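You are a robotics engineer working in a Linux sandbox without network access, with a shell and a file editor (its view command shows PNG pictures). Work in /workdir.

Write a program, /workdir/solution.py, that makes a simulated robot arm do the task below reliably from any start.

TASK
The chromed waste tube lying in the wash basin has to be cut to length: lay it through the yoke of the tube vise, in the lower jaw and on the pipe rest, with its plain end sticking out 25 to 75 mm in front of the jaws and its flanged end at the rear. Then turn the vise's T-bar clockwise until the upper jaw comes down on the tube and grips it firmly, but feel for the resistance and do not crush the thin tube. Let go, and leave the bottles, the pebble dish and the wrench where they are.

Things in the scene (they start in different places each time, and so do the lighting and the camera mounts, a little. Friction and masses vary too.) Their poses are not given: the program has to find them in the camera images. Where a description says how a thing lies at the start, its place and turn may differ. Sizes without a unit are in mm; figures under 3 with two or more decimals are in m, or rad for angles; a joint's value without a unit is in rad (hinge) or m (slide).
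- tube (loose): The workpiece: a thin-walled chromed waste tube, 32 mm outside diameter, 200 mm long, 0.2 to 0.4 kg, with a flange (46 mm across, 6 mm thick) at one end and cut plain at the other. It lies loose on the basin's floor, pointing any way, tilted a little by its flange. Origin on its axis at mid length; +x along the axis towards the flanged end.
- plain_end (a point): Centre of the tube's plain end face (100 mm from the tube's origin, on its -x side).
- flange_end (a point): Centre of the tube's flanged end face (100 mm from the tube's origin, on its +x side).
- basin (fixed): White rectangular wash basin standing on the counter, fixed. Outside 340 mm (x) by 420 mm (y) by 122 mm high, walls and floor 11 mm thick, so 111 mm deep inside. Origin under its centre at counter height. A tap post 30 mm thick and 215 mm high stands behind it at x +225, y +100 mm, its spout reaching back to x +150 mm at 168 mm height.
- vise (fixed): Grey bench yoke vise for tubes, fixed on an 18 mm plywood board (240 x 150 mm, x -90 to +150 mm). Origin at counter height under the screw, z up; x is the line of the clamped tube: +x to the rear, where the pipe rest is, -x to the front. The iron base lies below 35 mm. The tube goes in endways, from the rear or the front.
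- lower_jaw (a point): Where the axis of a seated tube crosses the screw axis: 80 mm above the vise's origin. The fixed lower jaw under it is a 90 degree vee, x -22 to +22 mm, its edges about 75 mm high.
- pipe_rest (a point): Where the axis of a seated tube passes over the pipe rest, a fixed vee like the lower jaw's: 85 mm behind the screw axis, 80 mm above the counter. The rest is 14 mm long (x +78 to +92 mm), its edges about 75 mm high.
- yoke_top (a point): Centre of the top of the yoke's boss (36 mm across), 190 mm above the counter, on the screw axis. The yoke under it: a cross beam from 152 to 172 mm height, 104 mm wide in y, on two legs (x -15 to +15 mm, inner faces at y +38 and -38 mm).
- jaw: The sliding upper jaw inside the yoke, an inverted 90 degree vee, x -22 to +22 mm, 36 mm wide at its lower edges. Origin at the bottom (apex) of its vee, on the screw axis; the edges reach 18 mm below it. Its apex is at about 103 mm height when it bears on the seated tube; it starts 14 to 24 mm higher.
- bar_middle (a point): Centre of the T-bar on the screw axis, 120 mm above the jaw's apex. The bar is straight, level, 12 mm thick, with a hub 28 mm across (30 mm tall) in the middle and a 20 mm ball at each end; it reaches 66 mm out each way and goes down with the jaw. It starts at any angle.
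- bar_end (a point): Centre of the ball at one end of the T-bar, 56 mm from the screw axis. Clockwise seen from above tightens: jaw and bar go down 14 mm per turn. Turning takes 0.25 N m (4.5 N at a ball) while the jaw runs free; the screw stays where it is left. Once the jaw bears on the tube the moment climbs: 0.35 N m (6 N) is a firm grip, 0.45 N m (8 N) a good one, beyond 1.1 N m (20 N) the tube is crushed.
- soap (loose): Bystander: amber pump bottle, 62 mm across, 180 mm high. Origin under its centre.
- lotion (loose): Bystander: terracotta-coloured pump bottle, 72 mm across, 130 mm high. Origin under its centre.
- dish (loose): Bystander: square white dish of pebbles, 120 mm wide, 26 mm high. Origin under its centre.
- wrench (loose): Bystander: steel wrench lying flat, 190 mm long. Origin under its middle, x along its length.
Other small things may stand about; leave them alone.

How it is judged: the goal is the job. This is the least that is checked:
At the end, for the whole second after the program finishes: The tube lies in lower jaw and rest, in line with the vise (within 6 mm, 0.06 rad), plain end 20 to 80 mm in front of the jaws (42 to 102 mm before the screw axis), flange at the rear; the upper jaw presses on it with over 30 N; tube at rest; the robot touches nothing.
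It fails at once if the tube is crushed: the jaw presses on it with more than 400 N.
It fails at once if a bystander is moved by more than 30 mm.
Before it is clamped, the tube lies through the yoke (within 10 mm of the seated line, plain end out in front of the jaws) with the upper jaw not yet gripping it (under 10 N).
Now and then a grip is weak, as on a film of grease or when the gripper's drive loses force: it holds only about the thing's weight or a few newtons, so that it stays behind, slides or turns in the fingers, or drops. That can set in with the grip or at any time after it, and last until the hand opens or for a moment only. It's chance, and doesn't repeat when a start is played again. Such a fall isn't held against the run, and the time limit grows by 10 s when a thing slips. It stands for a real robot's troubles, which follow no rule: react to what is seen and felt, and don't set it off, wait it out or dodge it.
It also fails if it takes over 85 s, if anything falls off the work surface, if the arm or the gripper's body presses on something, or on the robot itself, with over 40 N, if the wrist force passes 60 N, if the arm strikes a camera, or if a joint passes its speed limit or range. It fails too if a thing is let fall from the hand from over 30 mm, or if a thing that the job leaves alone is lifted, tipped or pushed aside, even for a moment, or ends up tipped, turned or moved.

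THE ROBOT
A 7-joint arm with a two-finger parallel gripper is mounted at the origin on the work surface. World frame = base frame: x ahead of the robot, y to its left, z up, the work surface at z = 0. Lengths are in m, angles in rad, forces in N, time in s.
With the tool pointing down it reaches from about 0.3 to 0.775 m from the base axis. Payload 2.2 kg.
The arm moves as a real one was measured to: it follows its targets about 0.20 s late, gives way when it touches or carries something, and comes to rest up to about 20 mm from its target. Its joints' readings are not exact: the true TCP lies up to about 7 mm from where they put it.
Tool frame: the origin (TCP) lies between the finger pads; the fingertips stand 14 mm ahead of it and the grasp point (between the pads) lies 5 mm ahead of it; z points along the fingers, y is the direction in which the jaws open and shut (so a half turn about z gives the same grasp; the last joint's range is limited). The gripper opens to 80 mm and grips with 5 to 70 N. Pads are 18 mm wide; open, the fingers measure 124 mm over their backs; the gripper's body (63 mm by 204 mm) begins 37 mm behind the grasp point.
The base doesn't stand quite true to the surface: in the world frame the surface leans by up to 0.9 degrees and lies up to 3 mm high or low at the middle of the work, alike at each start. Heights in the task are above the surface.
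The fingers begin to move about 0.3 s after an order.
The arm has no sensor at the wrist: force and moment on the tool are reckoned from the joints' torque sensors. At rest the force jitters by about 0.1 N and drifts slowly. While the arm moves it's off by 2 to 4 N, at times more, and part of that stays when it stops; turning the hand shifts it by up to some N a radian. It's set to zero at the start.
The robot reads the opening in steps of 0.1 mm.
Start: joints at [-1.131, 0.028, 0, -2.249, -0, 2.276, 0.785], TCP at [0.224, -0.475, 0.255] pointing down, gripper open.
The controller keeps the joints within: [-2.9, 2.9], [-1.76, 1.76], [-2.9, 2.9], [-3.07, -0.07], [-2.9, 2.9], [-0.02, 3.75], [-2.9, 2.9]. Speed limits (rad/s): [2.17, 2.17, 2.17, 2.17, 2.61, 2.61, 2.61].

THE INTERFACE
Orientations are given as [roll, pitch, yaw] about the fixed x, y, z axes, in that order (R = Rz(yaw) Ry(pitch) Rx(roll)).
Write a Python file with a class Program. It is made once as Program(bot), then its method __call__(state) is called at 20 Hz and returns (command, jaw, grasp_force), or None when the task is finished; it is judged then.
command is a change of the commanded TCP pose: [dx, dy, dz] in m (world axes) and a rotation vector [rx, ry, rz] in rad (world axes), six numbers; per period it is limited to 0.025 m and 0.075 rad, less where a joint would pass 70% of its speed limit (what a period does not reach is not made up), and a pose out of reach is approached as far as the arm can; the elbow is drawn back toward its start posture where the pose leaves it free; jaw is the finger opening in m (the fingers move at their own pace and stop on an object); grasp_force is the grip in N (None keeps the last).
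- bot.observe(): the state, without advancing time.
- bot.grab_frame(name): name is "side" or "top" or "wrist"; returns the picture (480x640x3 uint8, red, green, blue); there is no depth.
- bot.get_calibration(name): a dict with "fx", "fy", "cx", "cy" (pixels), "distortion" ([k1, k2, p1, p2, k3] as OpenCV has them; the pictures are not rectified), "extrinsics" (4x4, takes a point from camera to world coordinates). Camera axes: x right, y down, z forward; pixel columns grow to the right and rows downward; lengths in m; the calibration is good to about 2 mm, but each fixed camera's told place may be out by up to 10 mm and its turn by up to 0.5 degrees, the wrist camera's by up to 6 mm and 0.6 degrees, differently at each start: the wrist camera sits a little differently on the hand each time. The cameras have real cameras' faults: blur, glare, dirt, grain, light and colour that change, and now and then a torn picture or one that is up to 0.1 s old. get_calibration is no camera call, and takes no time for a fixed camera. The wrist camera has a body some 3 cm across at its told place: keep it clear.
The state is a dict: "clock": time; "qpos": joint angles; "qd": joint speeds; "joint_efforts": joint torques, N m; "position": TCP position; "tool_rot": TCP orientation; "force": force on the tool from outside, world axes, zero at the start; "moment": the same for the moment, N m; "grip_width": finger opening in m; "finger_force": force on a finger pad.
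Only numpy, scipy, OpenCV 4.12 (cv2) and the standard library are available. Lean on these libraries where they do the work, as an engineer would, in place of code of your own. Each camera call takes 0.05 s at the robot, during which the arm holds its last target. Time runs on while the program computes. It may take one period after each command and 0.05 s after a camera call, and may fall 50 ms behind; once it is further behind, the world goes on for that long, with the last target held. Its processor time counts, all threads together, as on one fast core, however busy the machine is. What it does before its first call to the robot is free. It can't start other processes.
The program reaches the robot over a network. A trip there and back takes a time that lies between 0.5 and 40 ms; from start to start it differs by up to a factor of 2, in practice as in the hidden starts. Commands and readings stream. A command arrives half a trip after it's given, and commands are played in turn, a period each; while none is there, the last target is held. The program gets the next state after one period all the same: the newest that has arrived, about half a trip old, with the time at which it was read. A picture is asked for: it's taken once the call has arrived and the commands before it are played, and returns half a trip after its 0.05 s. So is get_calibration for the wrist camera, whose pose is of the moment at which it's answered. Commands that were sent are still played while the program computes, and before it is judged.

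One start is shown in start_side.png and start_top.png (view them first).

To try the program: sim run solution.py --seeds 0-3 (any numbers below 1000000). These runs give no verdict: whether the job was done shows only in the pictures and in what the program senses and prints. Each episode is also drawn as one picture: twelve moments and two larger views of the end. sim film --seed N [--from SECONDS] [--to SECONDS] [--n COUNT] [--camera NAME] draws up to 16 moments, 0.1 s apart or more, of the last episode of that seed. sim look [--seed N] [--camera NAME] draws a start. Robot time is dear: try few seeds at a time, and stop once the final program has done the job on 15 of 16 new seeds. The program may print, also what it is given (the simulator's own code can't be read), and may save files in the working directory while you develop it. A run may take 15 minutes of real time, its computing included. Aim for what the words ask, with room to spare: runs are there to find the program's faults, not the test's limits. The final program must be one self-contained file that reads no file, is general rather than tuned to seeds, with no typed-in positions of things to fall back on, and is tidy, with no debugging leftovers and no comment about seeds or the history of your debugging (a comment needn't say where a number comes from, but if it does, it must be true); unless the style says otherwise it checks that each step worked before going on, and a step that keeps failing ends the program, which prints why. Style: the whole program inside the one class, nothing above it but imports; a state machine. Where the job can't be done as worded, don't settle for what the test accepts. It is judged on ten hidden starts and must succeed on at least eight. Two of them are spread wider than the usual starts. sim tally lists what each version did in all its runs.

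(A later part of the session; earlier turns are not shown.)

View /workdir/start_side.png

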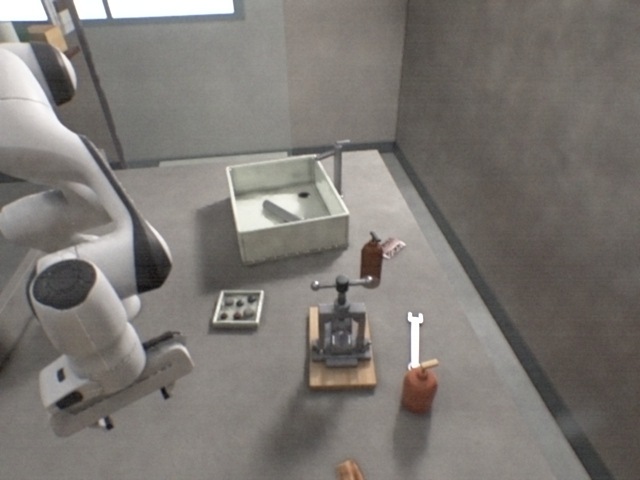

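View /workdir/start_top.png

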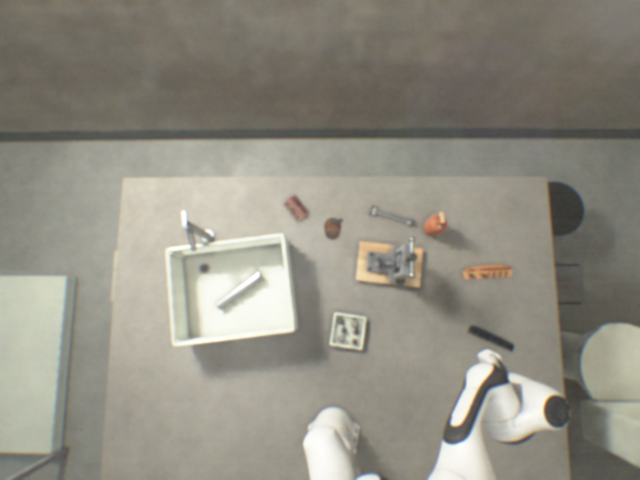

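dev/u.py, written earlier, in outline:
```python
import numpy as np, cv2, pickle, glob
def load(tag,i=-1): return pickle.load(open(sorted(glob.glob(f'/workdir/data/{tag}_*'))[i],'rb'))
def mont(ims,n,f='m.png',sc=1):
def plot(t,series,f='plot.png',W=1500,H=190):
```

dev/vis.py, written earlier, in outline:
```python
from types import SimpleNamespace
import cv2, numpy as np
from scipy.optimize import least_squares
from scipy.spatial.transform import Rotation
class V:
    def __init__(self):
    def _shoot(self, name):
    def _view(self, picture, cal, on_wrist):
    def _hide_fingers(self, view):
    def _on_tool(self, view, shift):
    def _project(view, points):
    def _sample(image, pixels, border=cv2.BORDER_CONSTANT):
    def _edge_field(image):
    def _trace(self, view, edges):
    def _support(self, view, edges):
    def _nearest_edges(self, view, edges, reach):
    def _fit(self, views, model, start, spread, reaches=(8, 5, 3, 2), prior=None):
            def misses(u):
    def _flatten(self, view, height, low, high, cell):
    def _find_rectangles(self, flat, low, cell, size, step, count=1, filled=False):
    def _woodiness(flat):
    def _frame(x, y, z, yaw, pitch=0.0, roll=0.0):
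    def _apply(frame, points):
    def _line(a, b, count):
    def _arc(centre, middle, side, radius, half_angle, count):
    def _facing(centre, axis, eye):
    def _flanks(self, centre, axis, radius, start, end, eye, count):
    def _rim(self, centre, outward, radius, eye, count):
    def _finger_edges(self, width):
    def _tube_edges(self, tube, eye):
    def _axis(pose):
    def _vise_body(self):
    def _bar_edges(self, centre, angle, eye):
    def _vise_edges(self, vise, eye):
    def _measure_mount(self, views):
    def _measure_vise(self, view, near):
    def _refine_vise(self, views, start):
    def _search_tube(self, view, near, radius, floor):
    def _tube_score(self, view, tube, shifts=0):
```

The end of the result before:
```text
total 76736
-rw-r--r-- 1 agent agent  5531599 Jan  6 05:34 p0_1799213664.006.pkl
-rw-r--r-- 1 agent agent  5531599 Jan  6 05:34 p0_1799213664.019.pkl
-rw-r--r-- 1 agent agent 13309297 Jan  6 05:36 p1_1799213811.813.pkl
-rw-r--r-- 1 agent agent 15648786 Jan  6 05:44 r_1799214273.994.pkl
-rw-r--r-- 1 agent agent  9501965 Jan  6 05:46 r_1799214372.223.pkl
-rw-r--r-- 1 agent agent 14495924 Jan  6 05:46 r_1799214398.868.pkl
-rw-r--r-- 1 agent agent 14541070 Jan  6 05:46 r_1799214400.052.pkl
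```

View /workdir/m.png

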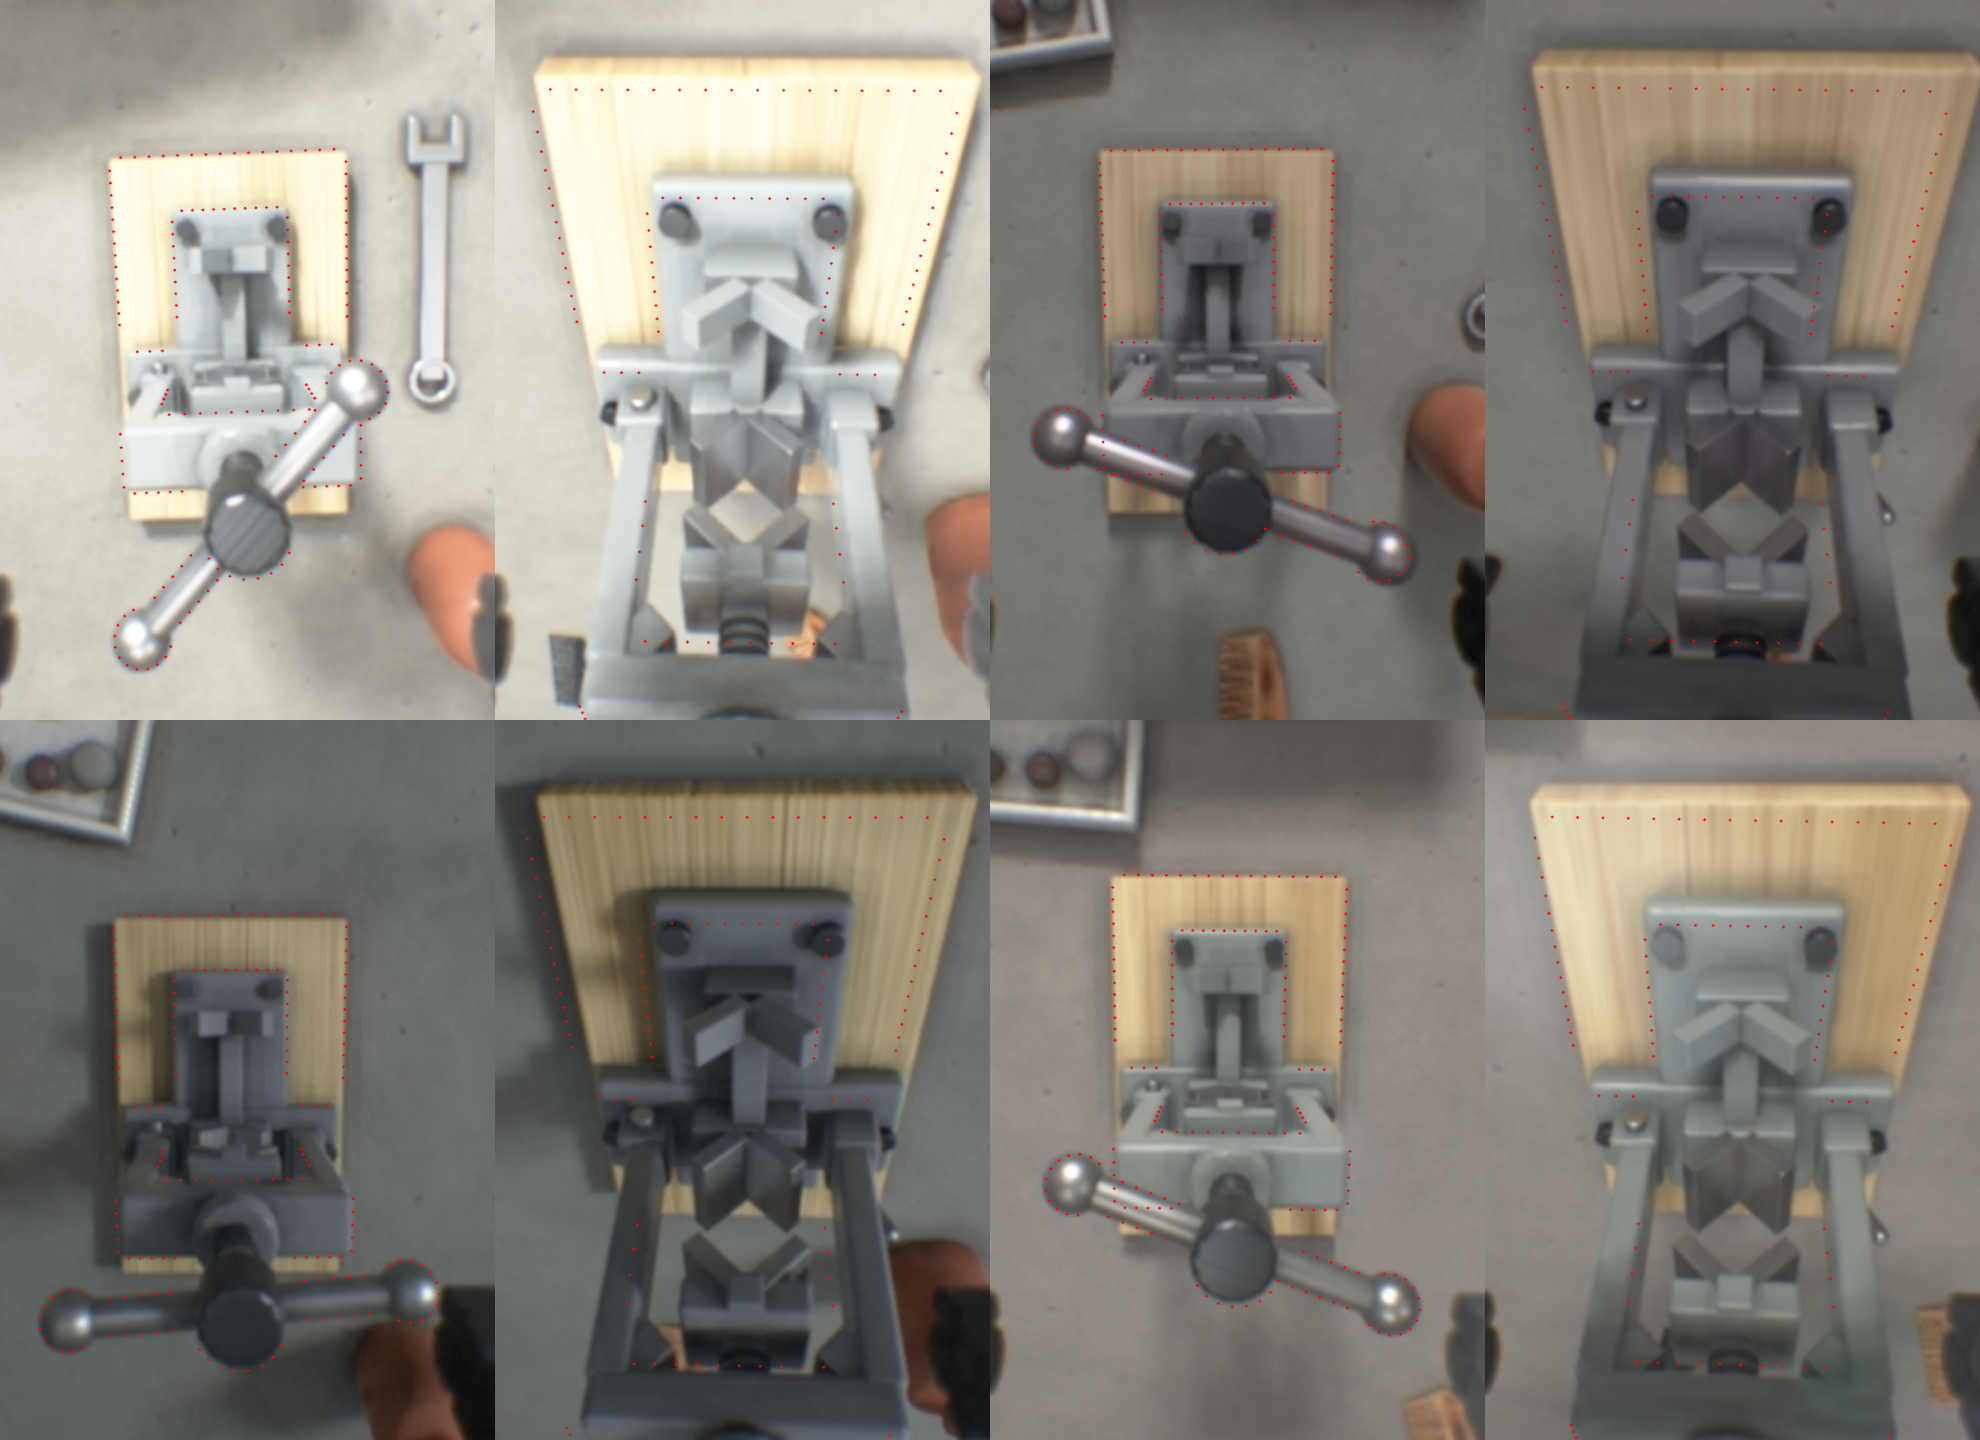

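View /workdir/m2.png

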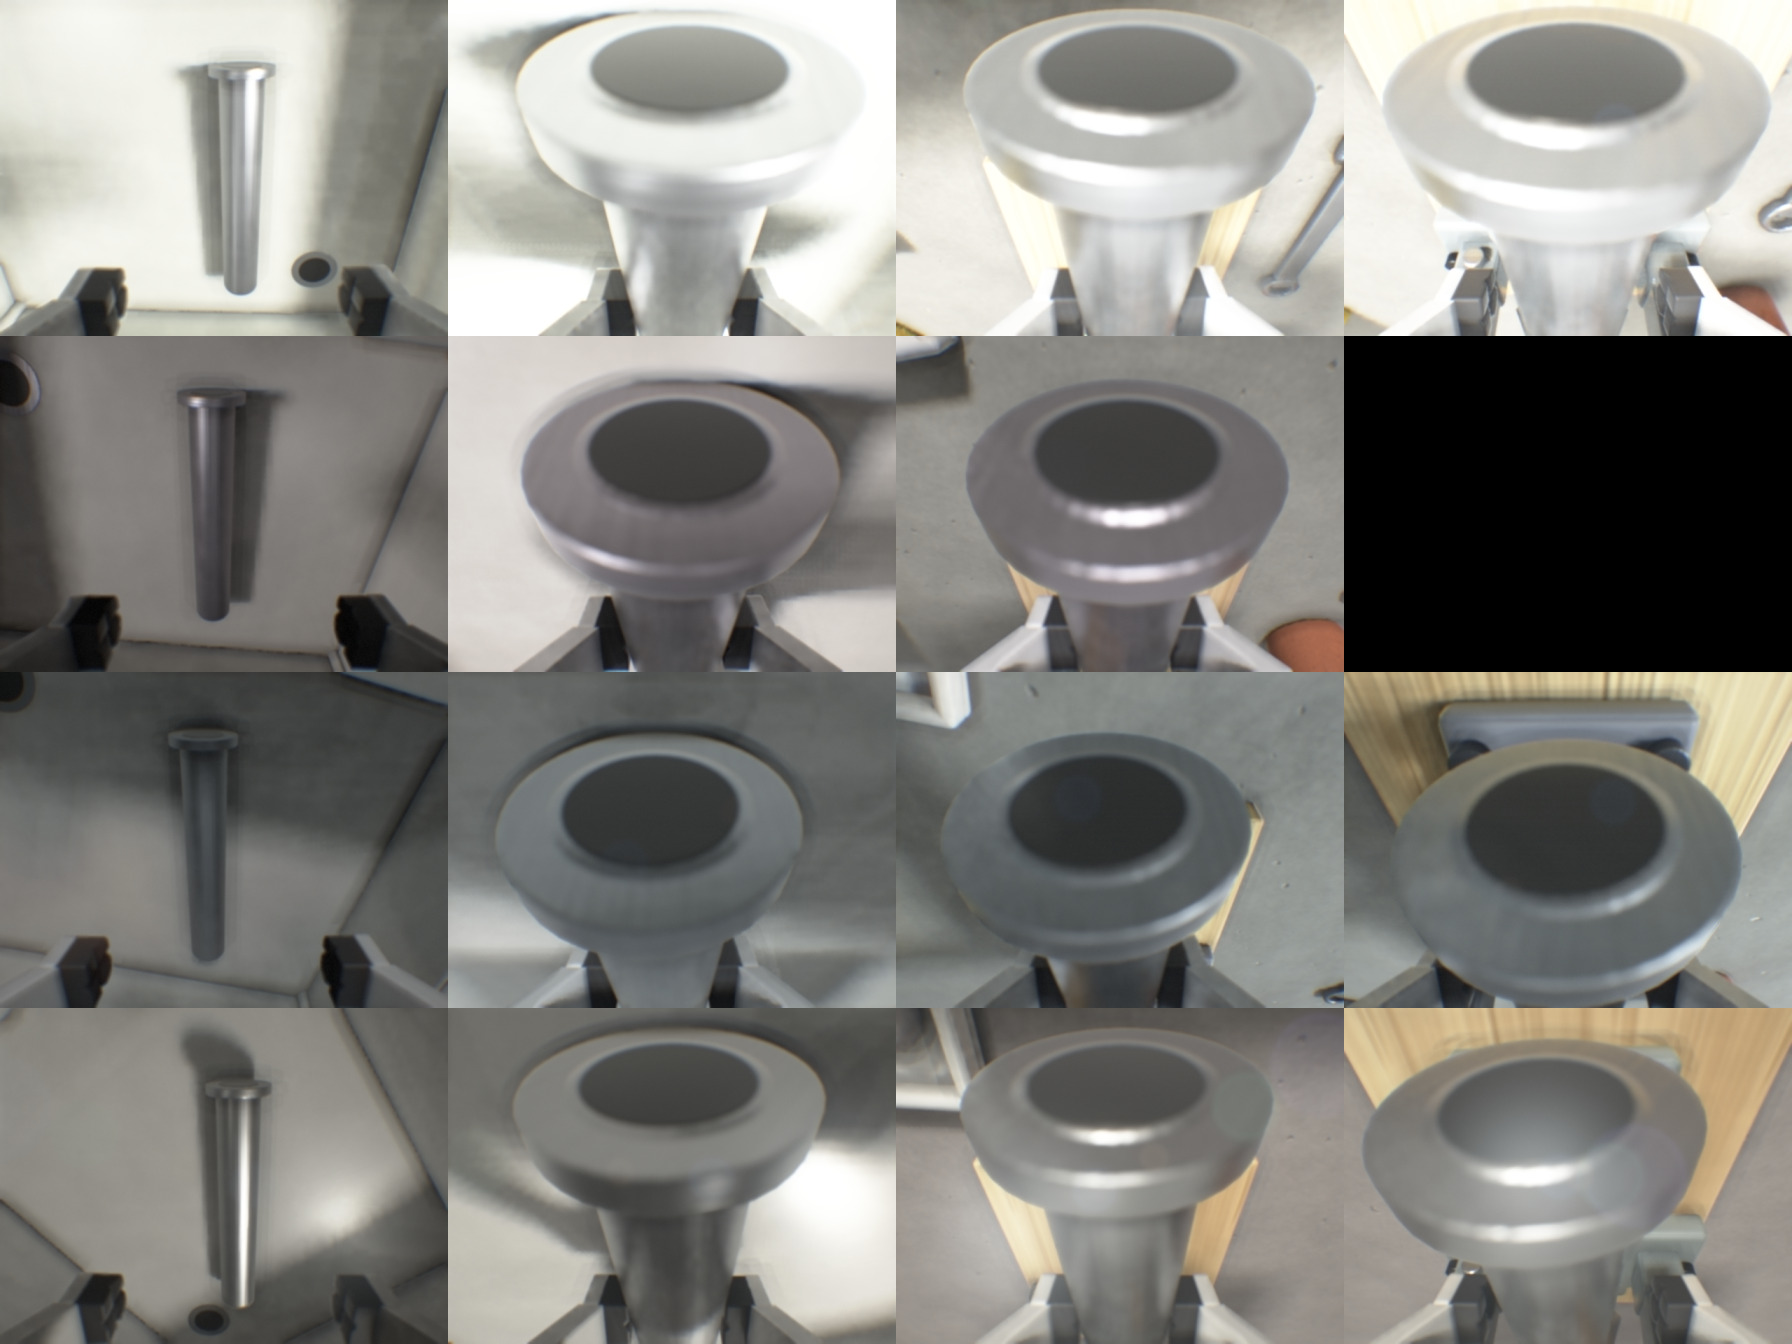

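```bash
cd /workdir/dev; cat > t4.py <<'E'
from u import *; from vis import *; import time
P=V()
lines={'board rear low':((150,0,0),(150,72,0),6),'board rear top':((150,0,18),(150,72,18),6),'board side':((146,75,18),(40,75,18),14),
'plate rear low':((115,0,18),(115,33,18),4),'plate side':((112,36,30),(45,36,30),9),'leg in':((-15,38,85),(-15,38,130),6),'leg out':((15,52,85),(15,52,145),6),
'beam low':((15,10,152),(15,36,152),4),'lowV far':((-22,1,58.4),(-22,17,74.4),6),'rest far':((78,3,60.4),(78,17,74.4),4),'rest near':((92,2,59.4),(92,17,74.4),4),'upV':((22,1,-1),(22,17,-17),6)}
def model(p,lines=lines):
    E=[];N=[]
    for k,l in lines.items():
        e=P._line(*l)/1000
        if k.startswith('up'): e=e+(0,0,p[6])
        E+= [e,e*(1,-1,1)]; N+=[k]*(2*len(e))
    return P._apply(P._frame(*p[:6]),np.concatenate(E)),np.array(N)
if __name__=='__main__':
  ims=[]
  for i in range(4):
    d=load('r',i); S={s['name']:s for s in d['shots']}; P.mount=d['mount']; P.mount_shift=S['vC']['shift']
    P.state=S['vC']['st']; v=P._view(S['vC']['im'],S['vC']['c'],True); x=d['vise'][:7].copy(); x[6]-=.12; x[4:6]=0
    st=np.arange(-.012,.0121,.0015); sh=np.stack(np.meshgrid(st,st,st),-1).reshape(-1,3)
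    sc=P._support(v,model(x)[0][::2]+sh[:,None,None]); x[:3]+=sh[sc.argmax()]
    x,s=P._fit([v],lambda p,eye:model(p)[0],x,(.01,.01,.01,.05,.015,.015,.005),(6,4,3,2)); print(x,s,d['vise'][6]-.12,P._apply(np.linalg.inv(P._frame(*d['vise'][:4])),P._apply(P._frame(*x[:6]),(.022,0,.08))))
    ims.append(draw(P,v,model(x)[0],sc=3)[:,570:1470])
  mont(ims[:2],2); mont(ims[2:],2,'m2.png')
E
python3 t4.py
```

View /workdir/m.png

View /workdir/m2.png

```text
[ 0.5973 -0.2275 -0.0005  1.2832  0.0044 -0.0097  0.1182] 0.6344324222338552 0.11929213941575637 [ 0.0281 -0.0031  0.0842]
[ 0.5333 -0.3145 -0.0028  1.6     0.0043 -0.0073  0.1221] 0.6567517067142467 0.12094049114446276 [ 0.031  -0.0068  0.0867]
[ 0.5453 -0.2328 -0.0012  1.8098  0.0079 -0.0136  0.124 ] 0.7383337242984002 0.1248640848462258 [ 0.0314 -0.0068  0.0832]
[ 0.4667 -0.2525 -0.0036  1.3203 -0.0005 -0.0154  0.1229] 0.7101318303283334 0.12523214200394167 [ 0.0291 -0.0024  0.0835]
```

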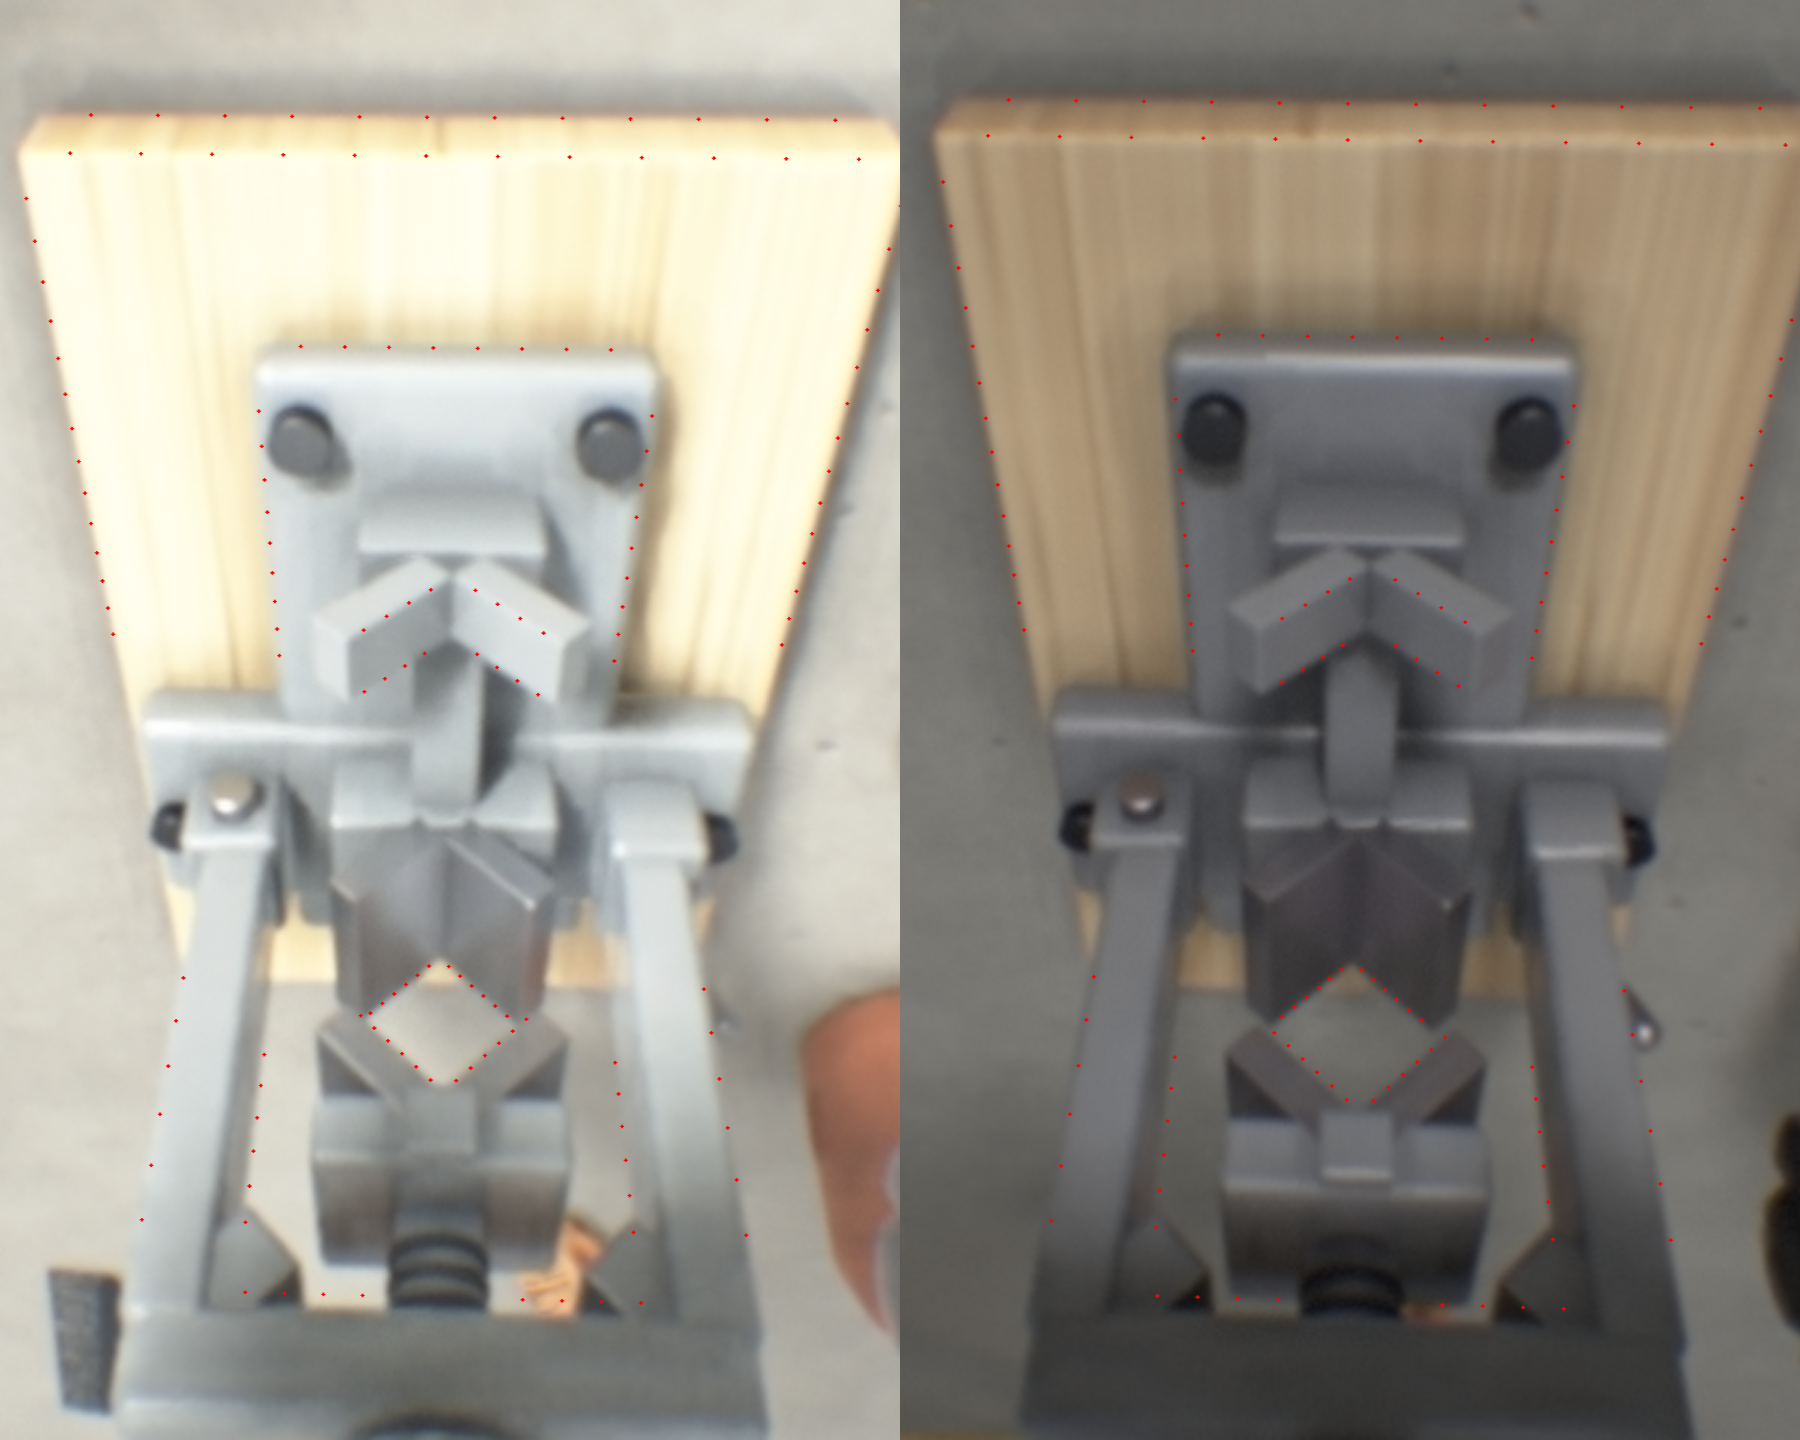

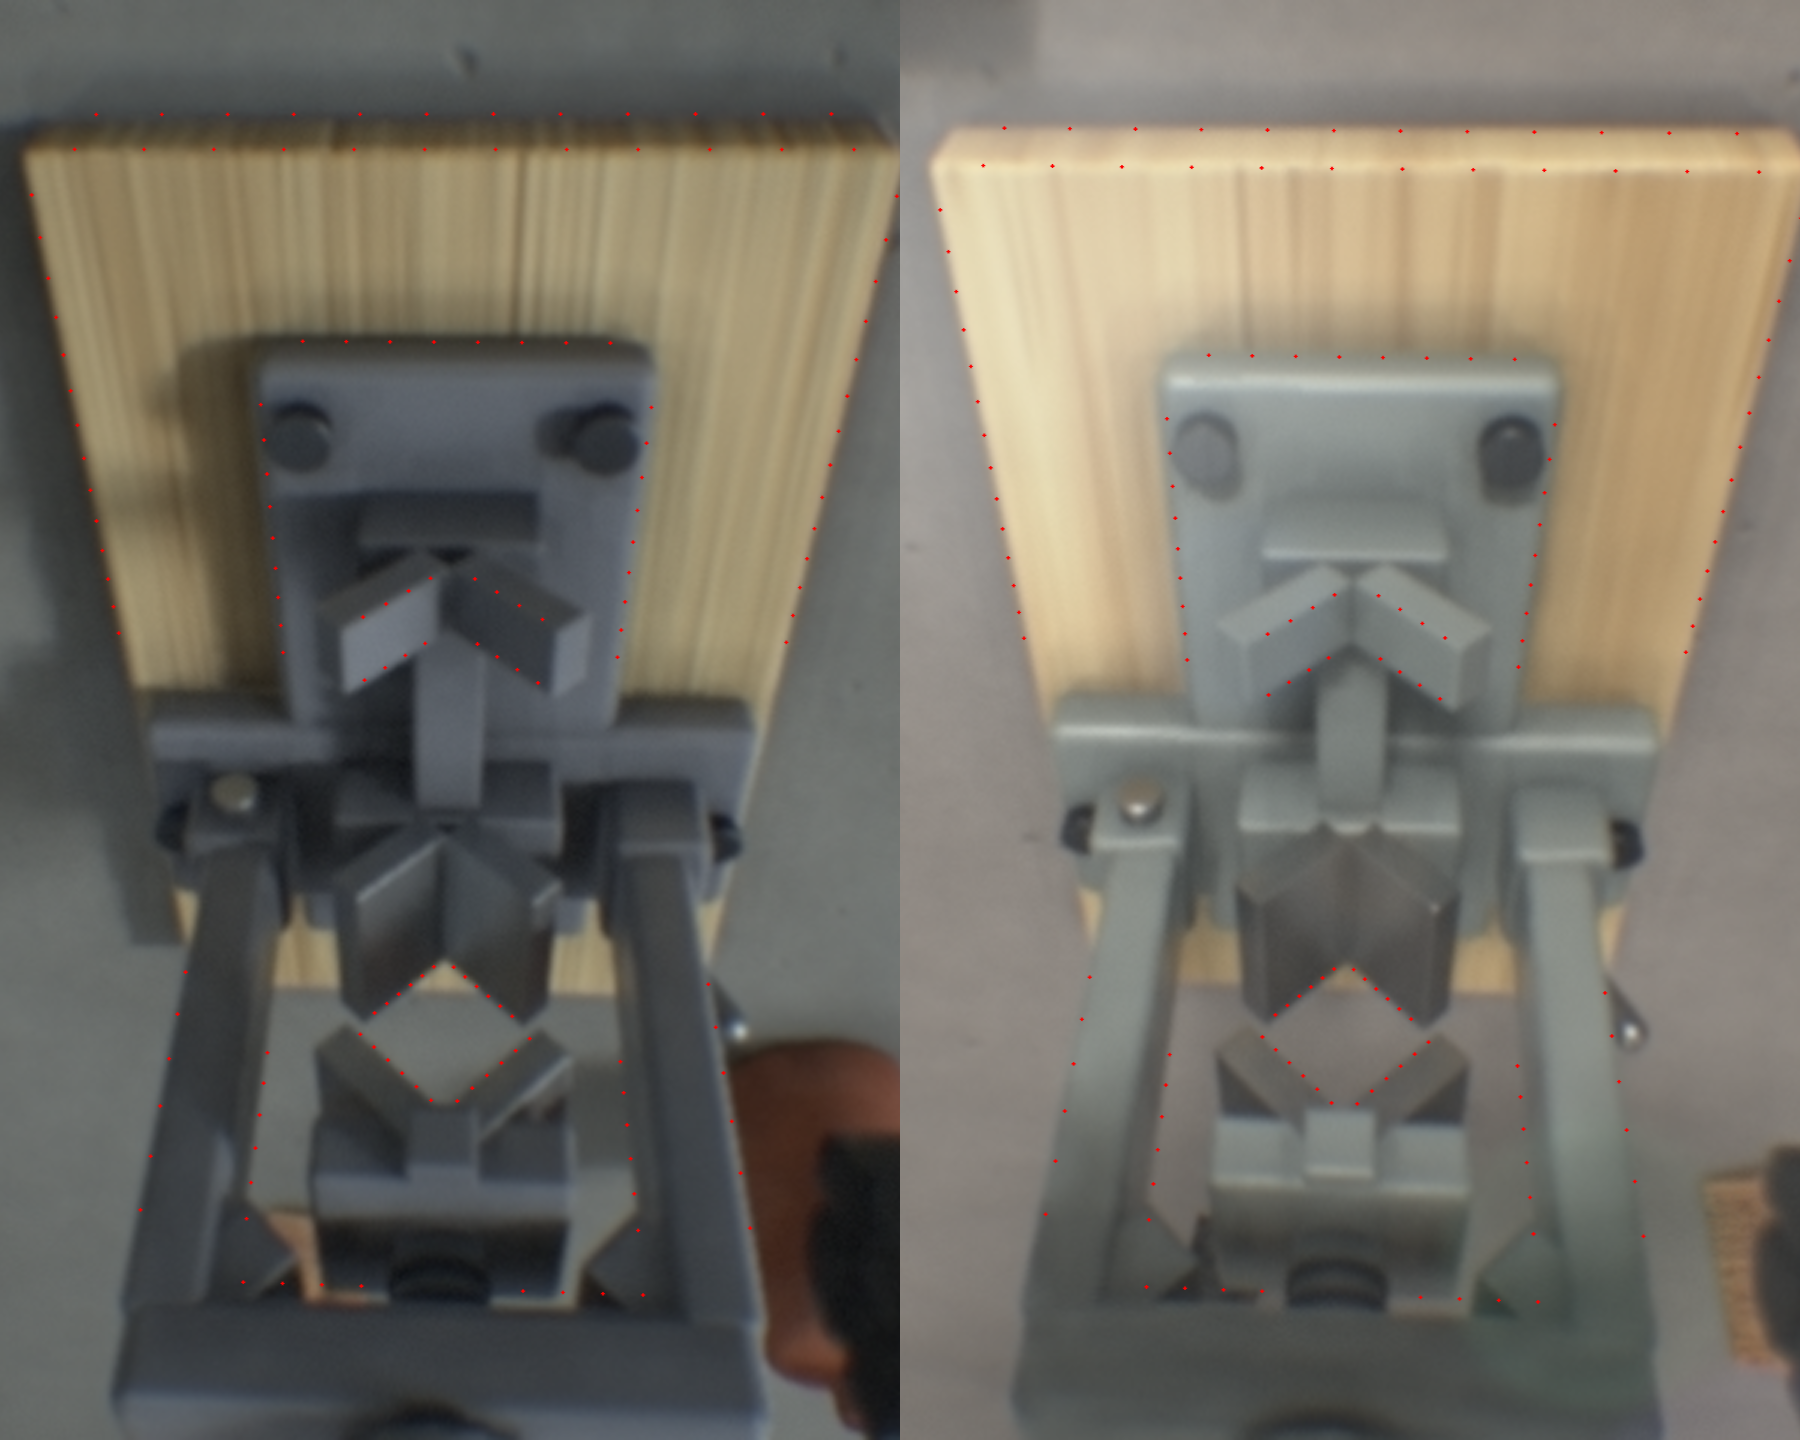

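```bash
cd /workdir/dev; cat > t5.py <<'E'
from u import *; from vis import *; import time
import t4; P=t4.P; t4.lines.pop('beam low')
def held(t,eye,rb=.0135,sb=.1005,rf=.0228):
    c,ax=t[:3],P._axis(t); tw,sd,_=P._facing(c,ax,eye)
    return np.concatenate([P._arc(c+sb*ax,tw,sd,rb,np.pi,30),P._arc(c+.0995*ax,-tw,sd,rf,2.0,30),P._arc(c+.0945*ax,tw,sd,rf,0.8,10),*P._flanks(c,ax,.016,-.005,.05,eye,12)])
ims=[]
for i in range(4):
    d=load('r',i); S={s['name']:s for s in d['shots']}; P.mount=d['mount']; P.mount_shift=S['vC']['shift']
    P.state=S['vC']['st']; v=P._view(S['vC']['im'],S['vC']['c'],True); x=d['vise'][:7].copy(); x[6]-=.12; x[4:6]=0
    st=np.arange(-.012,.0121,.0015); sh=np.stack(np.meshgrid(st,st,st),-1).reshape(-1,3)
    sc=P._support(v,t4.model(x)[0][::2]+sh[:,None,None]); x[:3]+=sh[sc.argmax()]
    x,s=P._fit([v],lambda p,eye:t4.model(p)[0],x,(.01,.01,.01,.05,.015,.015,.005),(6,4,3,2)); F=P._frame(*x[:6])
    for k in ['held0','held1','held2','free']:
        if k not in S: ims.append(ims[-1]*0); continue
        P.state=S[k]['st']; v=P._view(S[k]['im'],S[k]['c'],True); v.hidden*=0
        world=v.pose.copy(); v=P._on_tool(v,P.mount_shift); G=P._frame(0,0,0,0,.42,np.pi); G[:3,3]=-G[:3,2]*.004; v.pose=G@v.pose  # grasp frame
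        t=np.array([-.022,0,0,0,0]); eye=v.pose[:3,3]
        sh=np.stack(np.meshgrid(np.arange(-.014,.0141,.0005),np.arange(-.004,.0041,.0005),np.arange(-.008,.0081,.0005)),-1).reshape(-1,3)
        sc=P._support(v,held(t,eye)[:60:2]+sh[:,None,None]) if 0 else np.concatenate([P._support(v,held(t,eye)[:60:2]+q[:,None,None]) for q in np.array_split(sh,4)])
        t[:3]+=sh[sc.argmax()]
        t,s=P._fit([v],lambda p,eye:held(p,eye,p[5],p[6],p[7]),np.r_[t,.0135,.1005,.0228],(.005,.005,.005,.02,.03,.001,.001,.0003),(12,8,5,3))
        ax=P._axis(t); W=np.linalg.inv(F)@world@np.linalg.inv(v.pose)
        print(i,k,t*1e3,round(s,2),'plain',(t[:3]-.1*ax)*1e3, ('VISE flange',P._apply(W,t[:3]+.1*ax)*1e3,'at fingers',P._apply(W,t[:3]+.02*ax)*1e3) if k in('free',) else '')
        ims.append(draw(P,v,held(t[:5],eye,*t[5:]),sc=1.5))
mont(ims,4,sc=.5)
E
python3 t5.py
```

View /workdir/m.png

```text
0 held0 [-13.9127  -0.0164   1.6224   8.1623   2.7557  13.3774  99.7257  22.8974] 0.69 plain [-113.909    -0.8326    1.898 ] 
0 held1 [-14.067   -0.0859   1.3589   8.3326  -2.854   13.4213  99.9213  22.7464] 0.79 plain [-114.0631   -0.9191    1.0735] 
0 held2 [-13.8446   0.0394   1.05     8.4824  -7.4314  13.4202  99.6399  22.7189] 0.87 plain [-113.8383   -0.8088    0.3068] 
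0 free [-12.6862   1.387    3.4571   8.5067 -15.1049  13.576   99.7889  22.8015] 0.85 plain [-112.6711    0.5365    1.9467] ('VISE flange', array([139.2887,   2.823 ,  80.4224]), 'at fingers', array([59.2965,  1.9912, 79.6829]))
1 held0 [-24.6352  -0.2178   1.5453   3.6122 -21.3278  13.4956  99.7626  22.7839] 0.83 plain [-124.6118   -0.5789   -0.5873] 
1 held1 [-24.5298  -0.1054   1.5968   2.9172 -23.7659  13.3726  99.5953  22.7811] 0.8 plain [-124.5011   -0.397    -0.7796] 
1 held2 [-24.6354   0.0348   1.2539   2.6765 -29.8727  13.5967  99.7725  22.8477] 0.83 plain [-124.5905   -0.2327   -1.7329] 
2 held0 [-24.4403   0.0354   2.6488   2.2816 -23.7298  13.5347  99.74    22.8344] 0.84 plain [-124.4119   -0.1927    0.2761] 
2 held1 [-24.4194   0.0886   2.2976   1.7623 -30.8149  13.6025  99.5464  22.8454] 0.83 plain [-124.3717   -0.0875   -0.7834] 
2 held2 [-24.279    0.1881   2.5648   1.9925 -30.2365  13.4055  99.8078  22.8232] 0.77 plain [-124.2331   -0.0111   -0.4584] 
2 free [-22.8383  -3.4339   9.5119   7.9708  -6.0341  13.5609  99.4017  22.7848] 0.62 plain [-122.8333   -4.231     8.9085] ('VISE flange', array([126.8848,   2.641 ,  80.3614]), 'at fingers', array([46.8856,  2.3836, 80.1003]))
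3 held0 [-15.304   -0.3947  -0.1996  23.7666   4.4221  13.4766  99.8083  22.8495] 0.82 plain [-115.2748   -2.7711    0.2426] 
3 held1 [-15.3138  -0.33    -0.3394  23.6942   1.0649  13.3686  99.7434  22.7861] 0.78 plain [-115.2856   -2.6992   -0.2329] 
3 held2 [-15.331   -0.0909  -0.8802  21.4393  -4.6875  13.489   99.5651  22.7867] 0.71 plain [-115.3069   -2.2346   -1.349 ] 
3 free [-14.564    2.4287   8.249   16.365   13.8084  14.1574  99.5058  22.7122] 0.47 plain [-114.5411    0.7924    9.6298] ('VISE flange', array([138.4555,   3.2809,  83.5081]), 'at fingers', array([58.4727,  3.1086, 85.162 ]))
```

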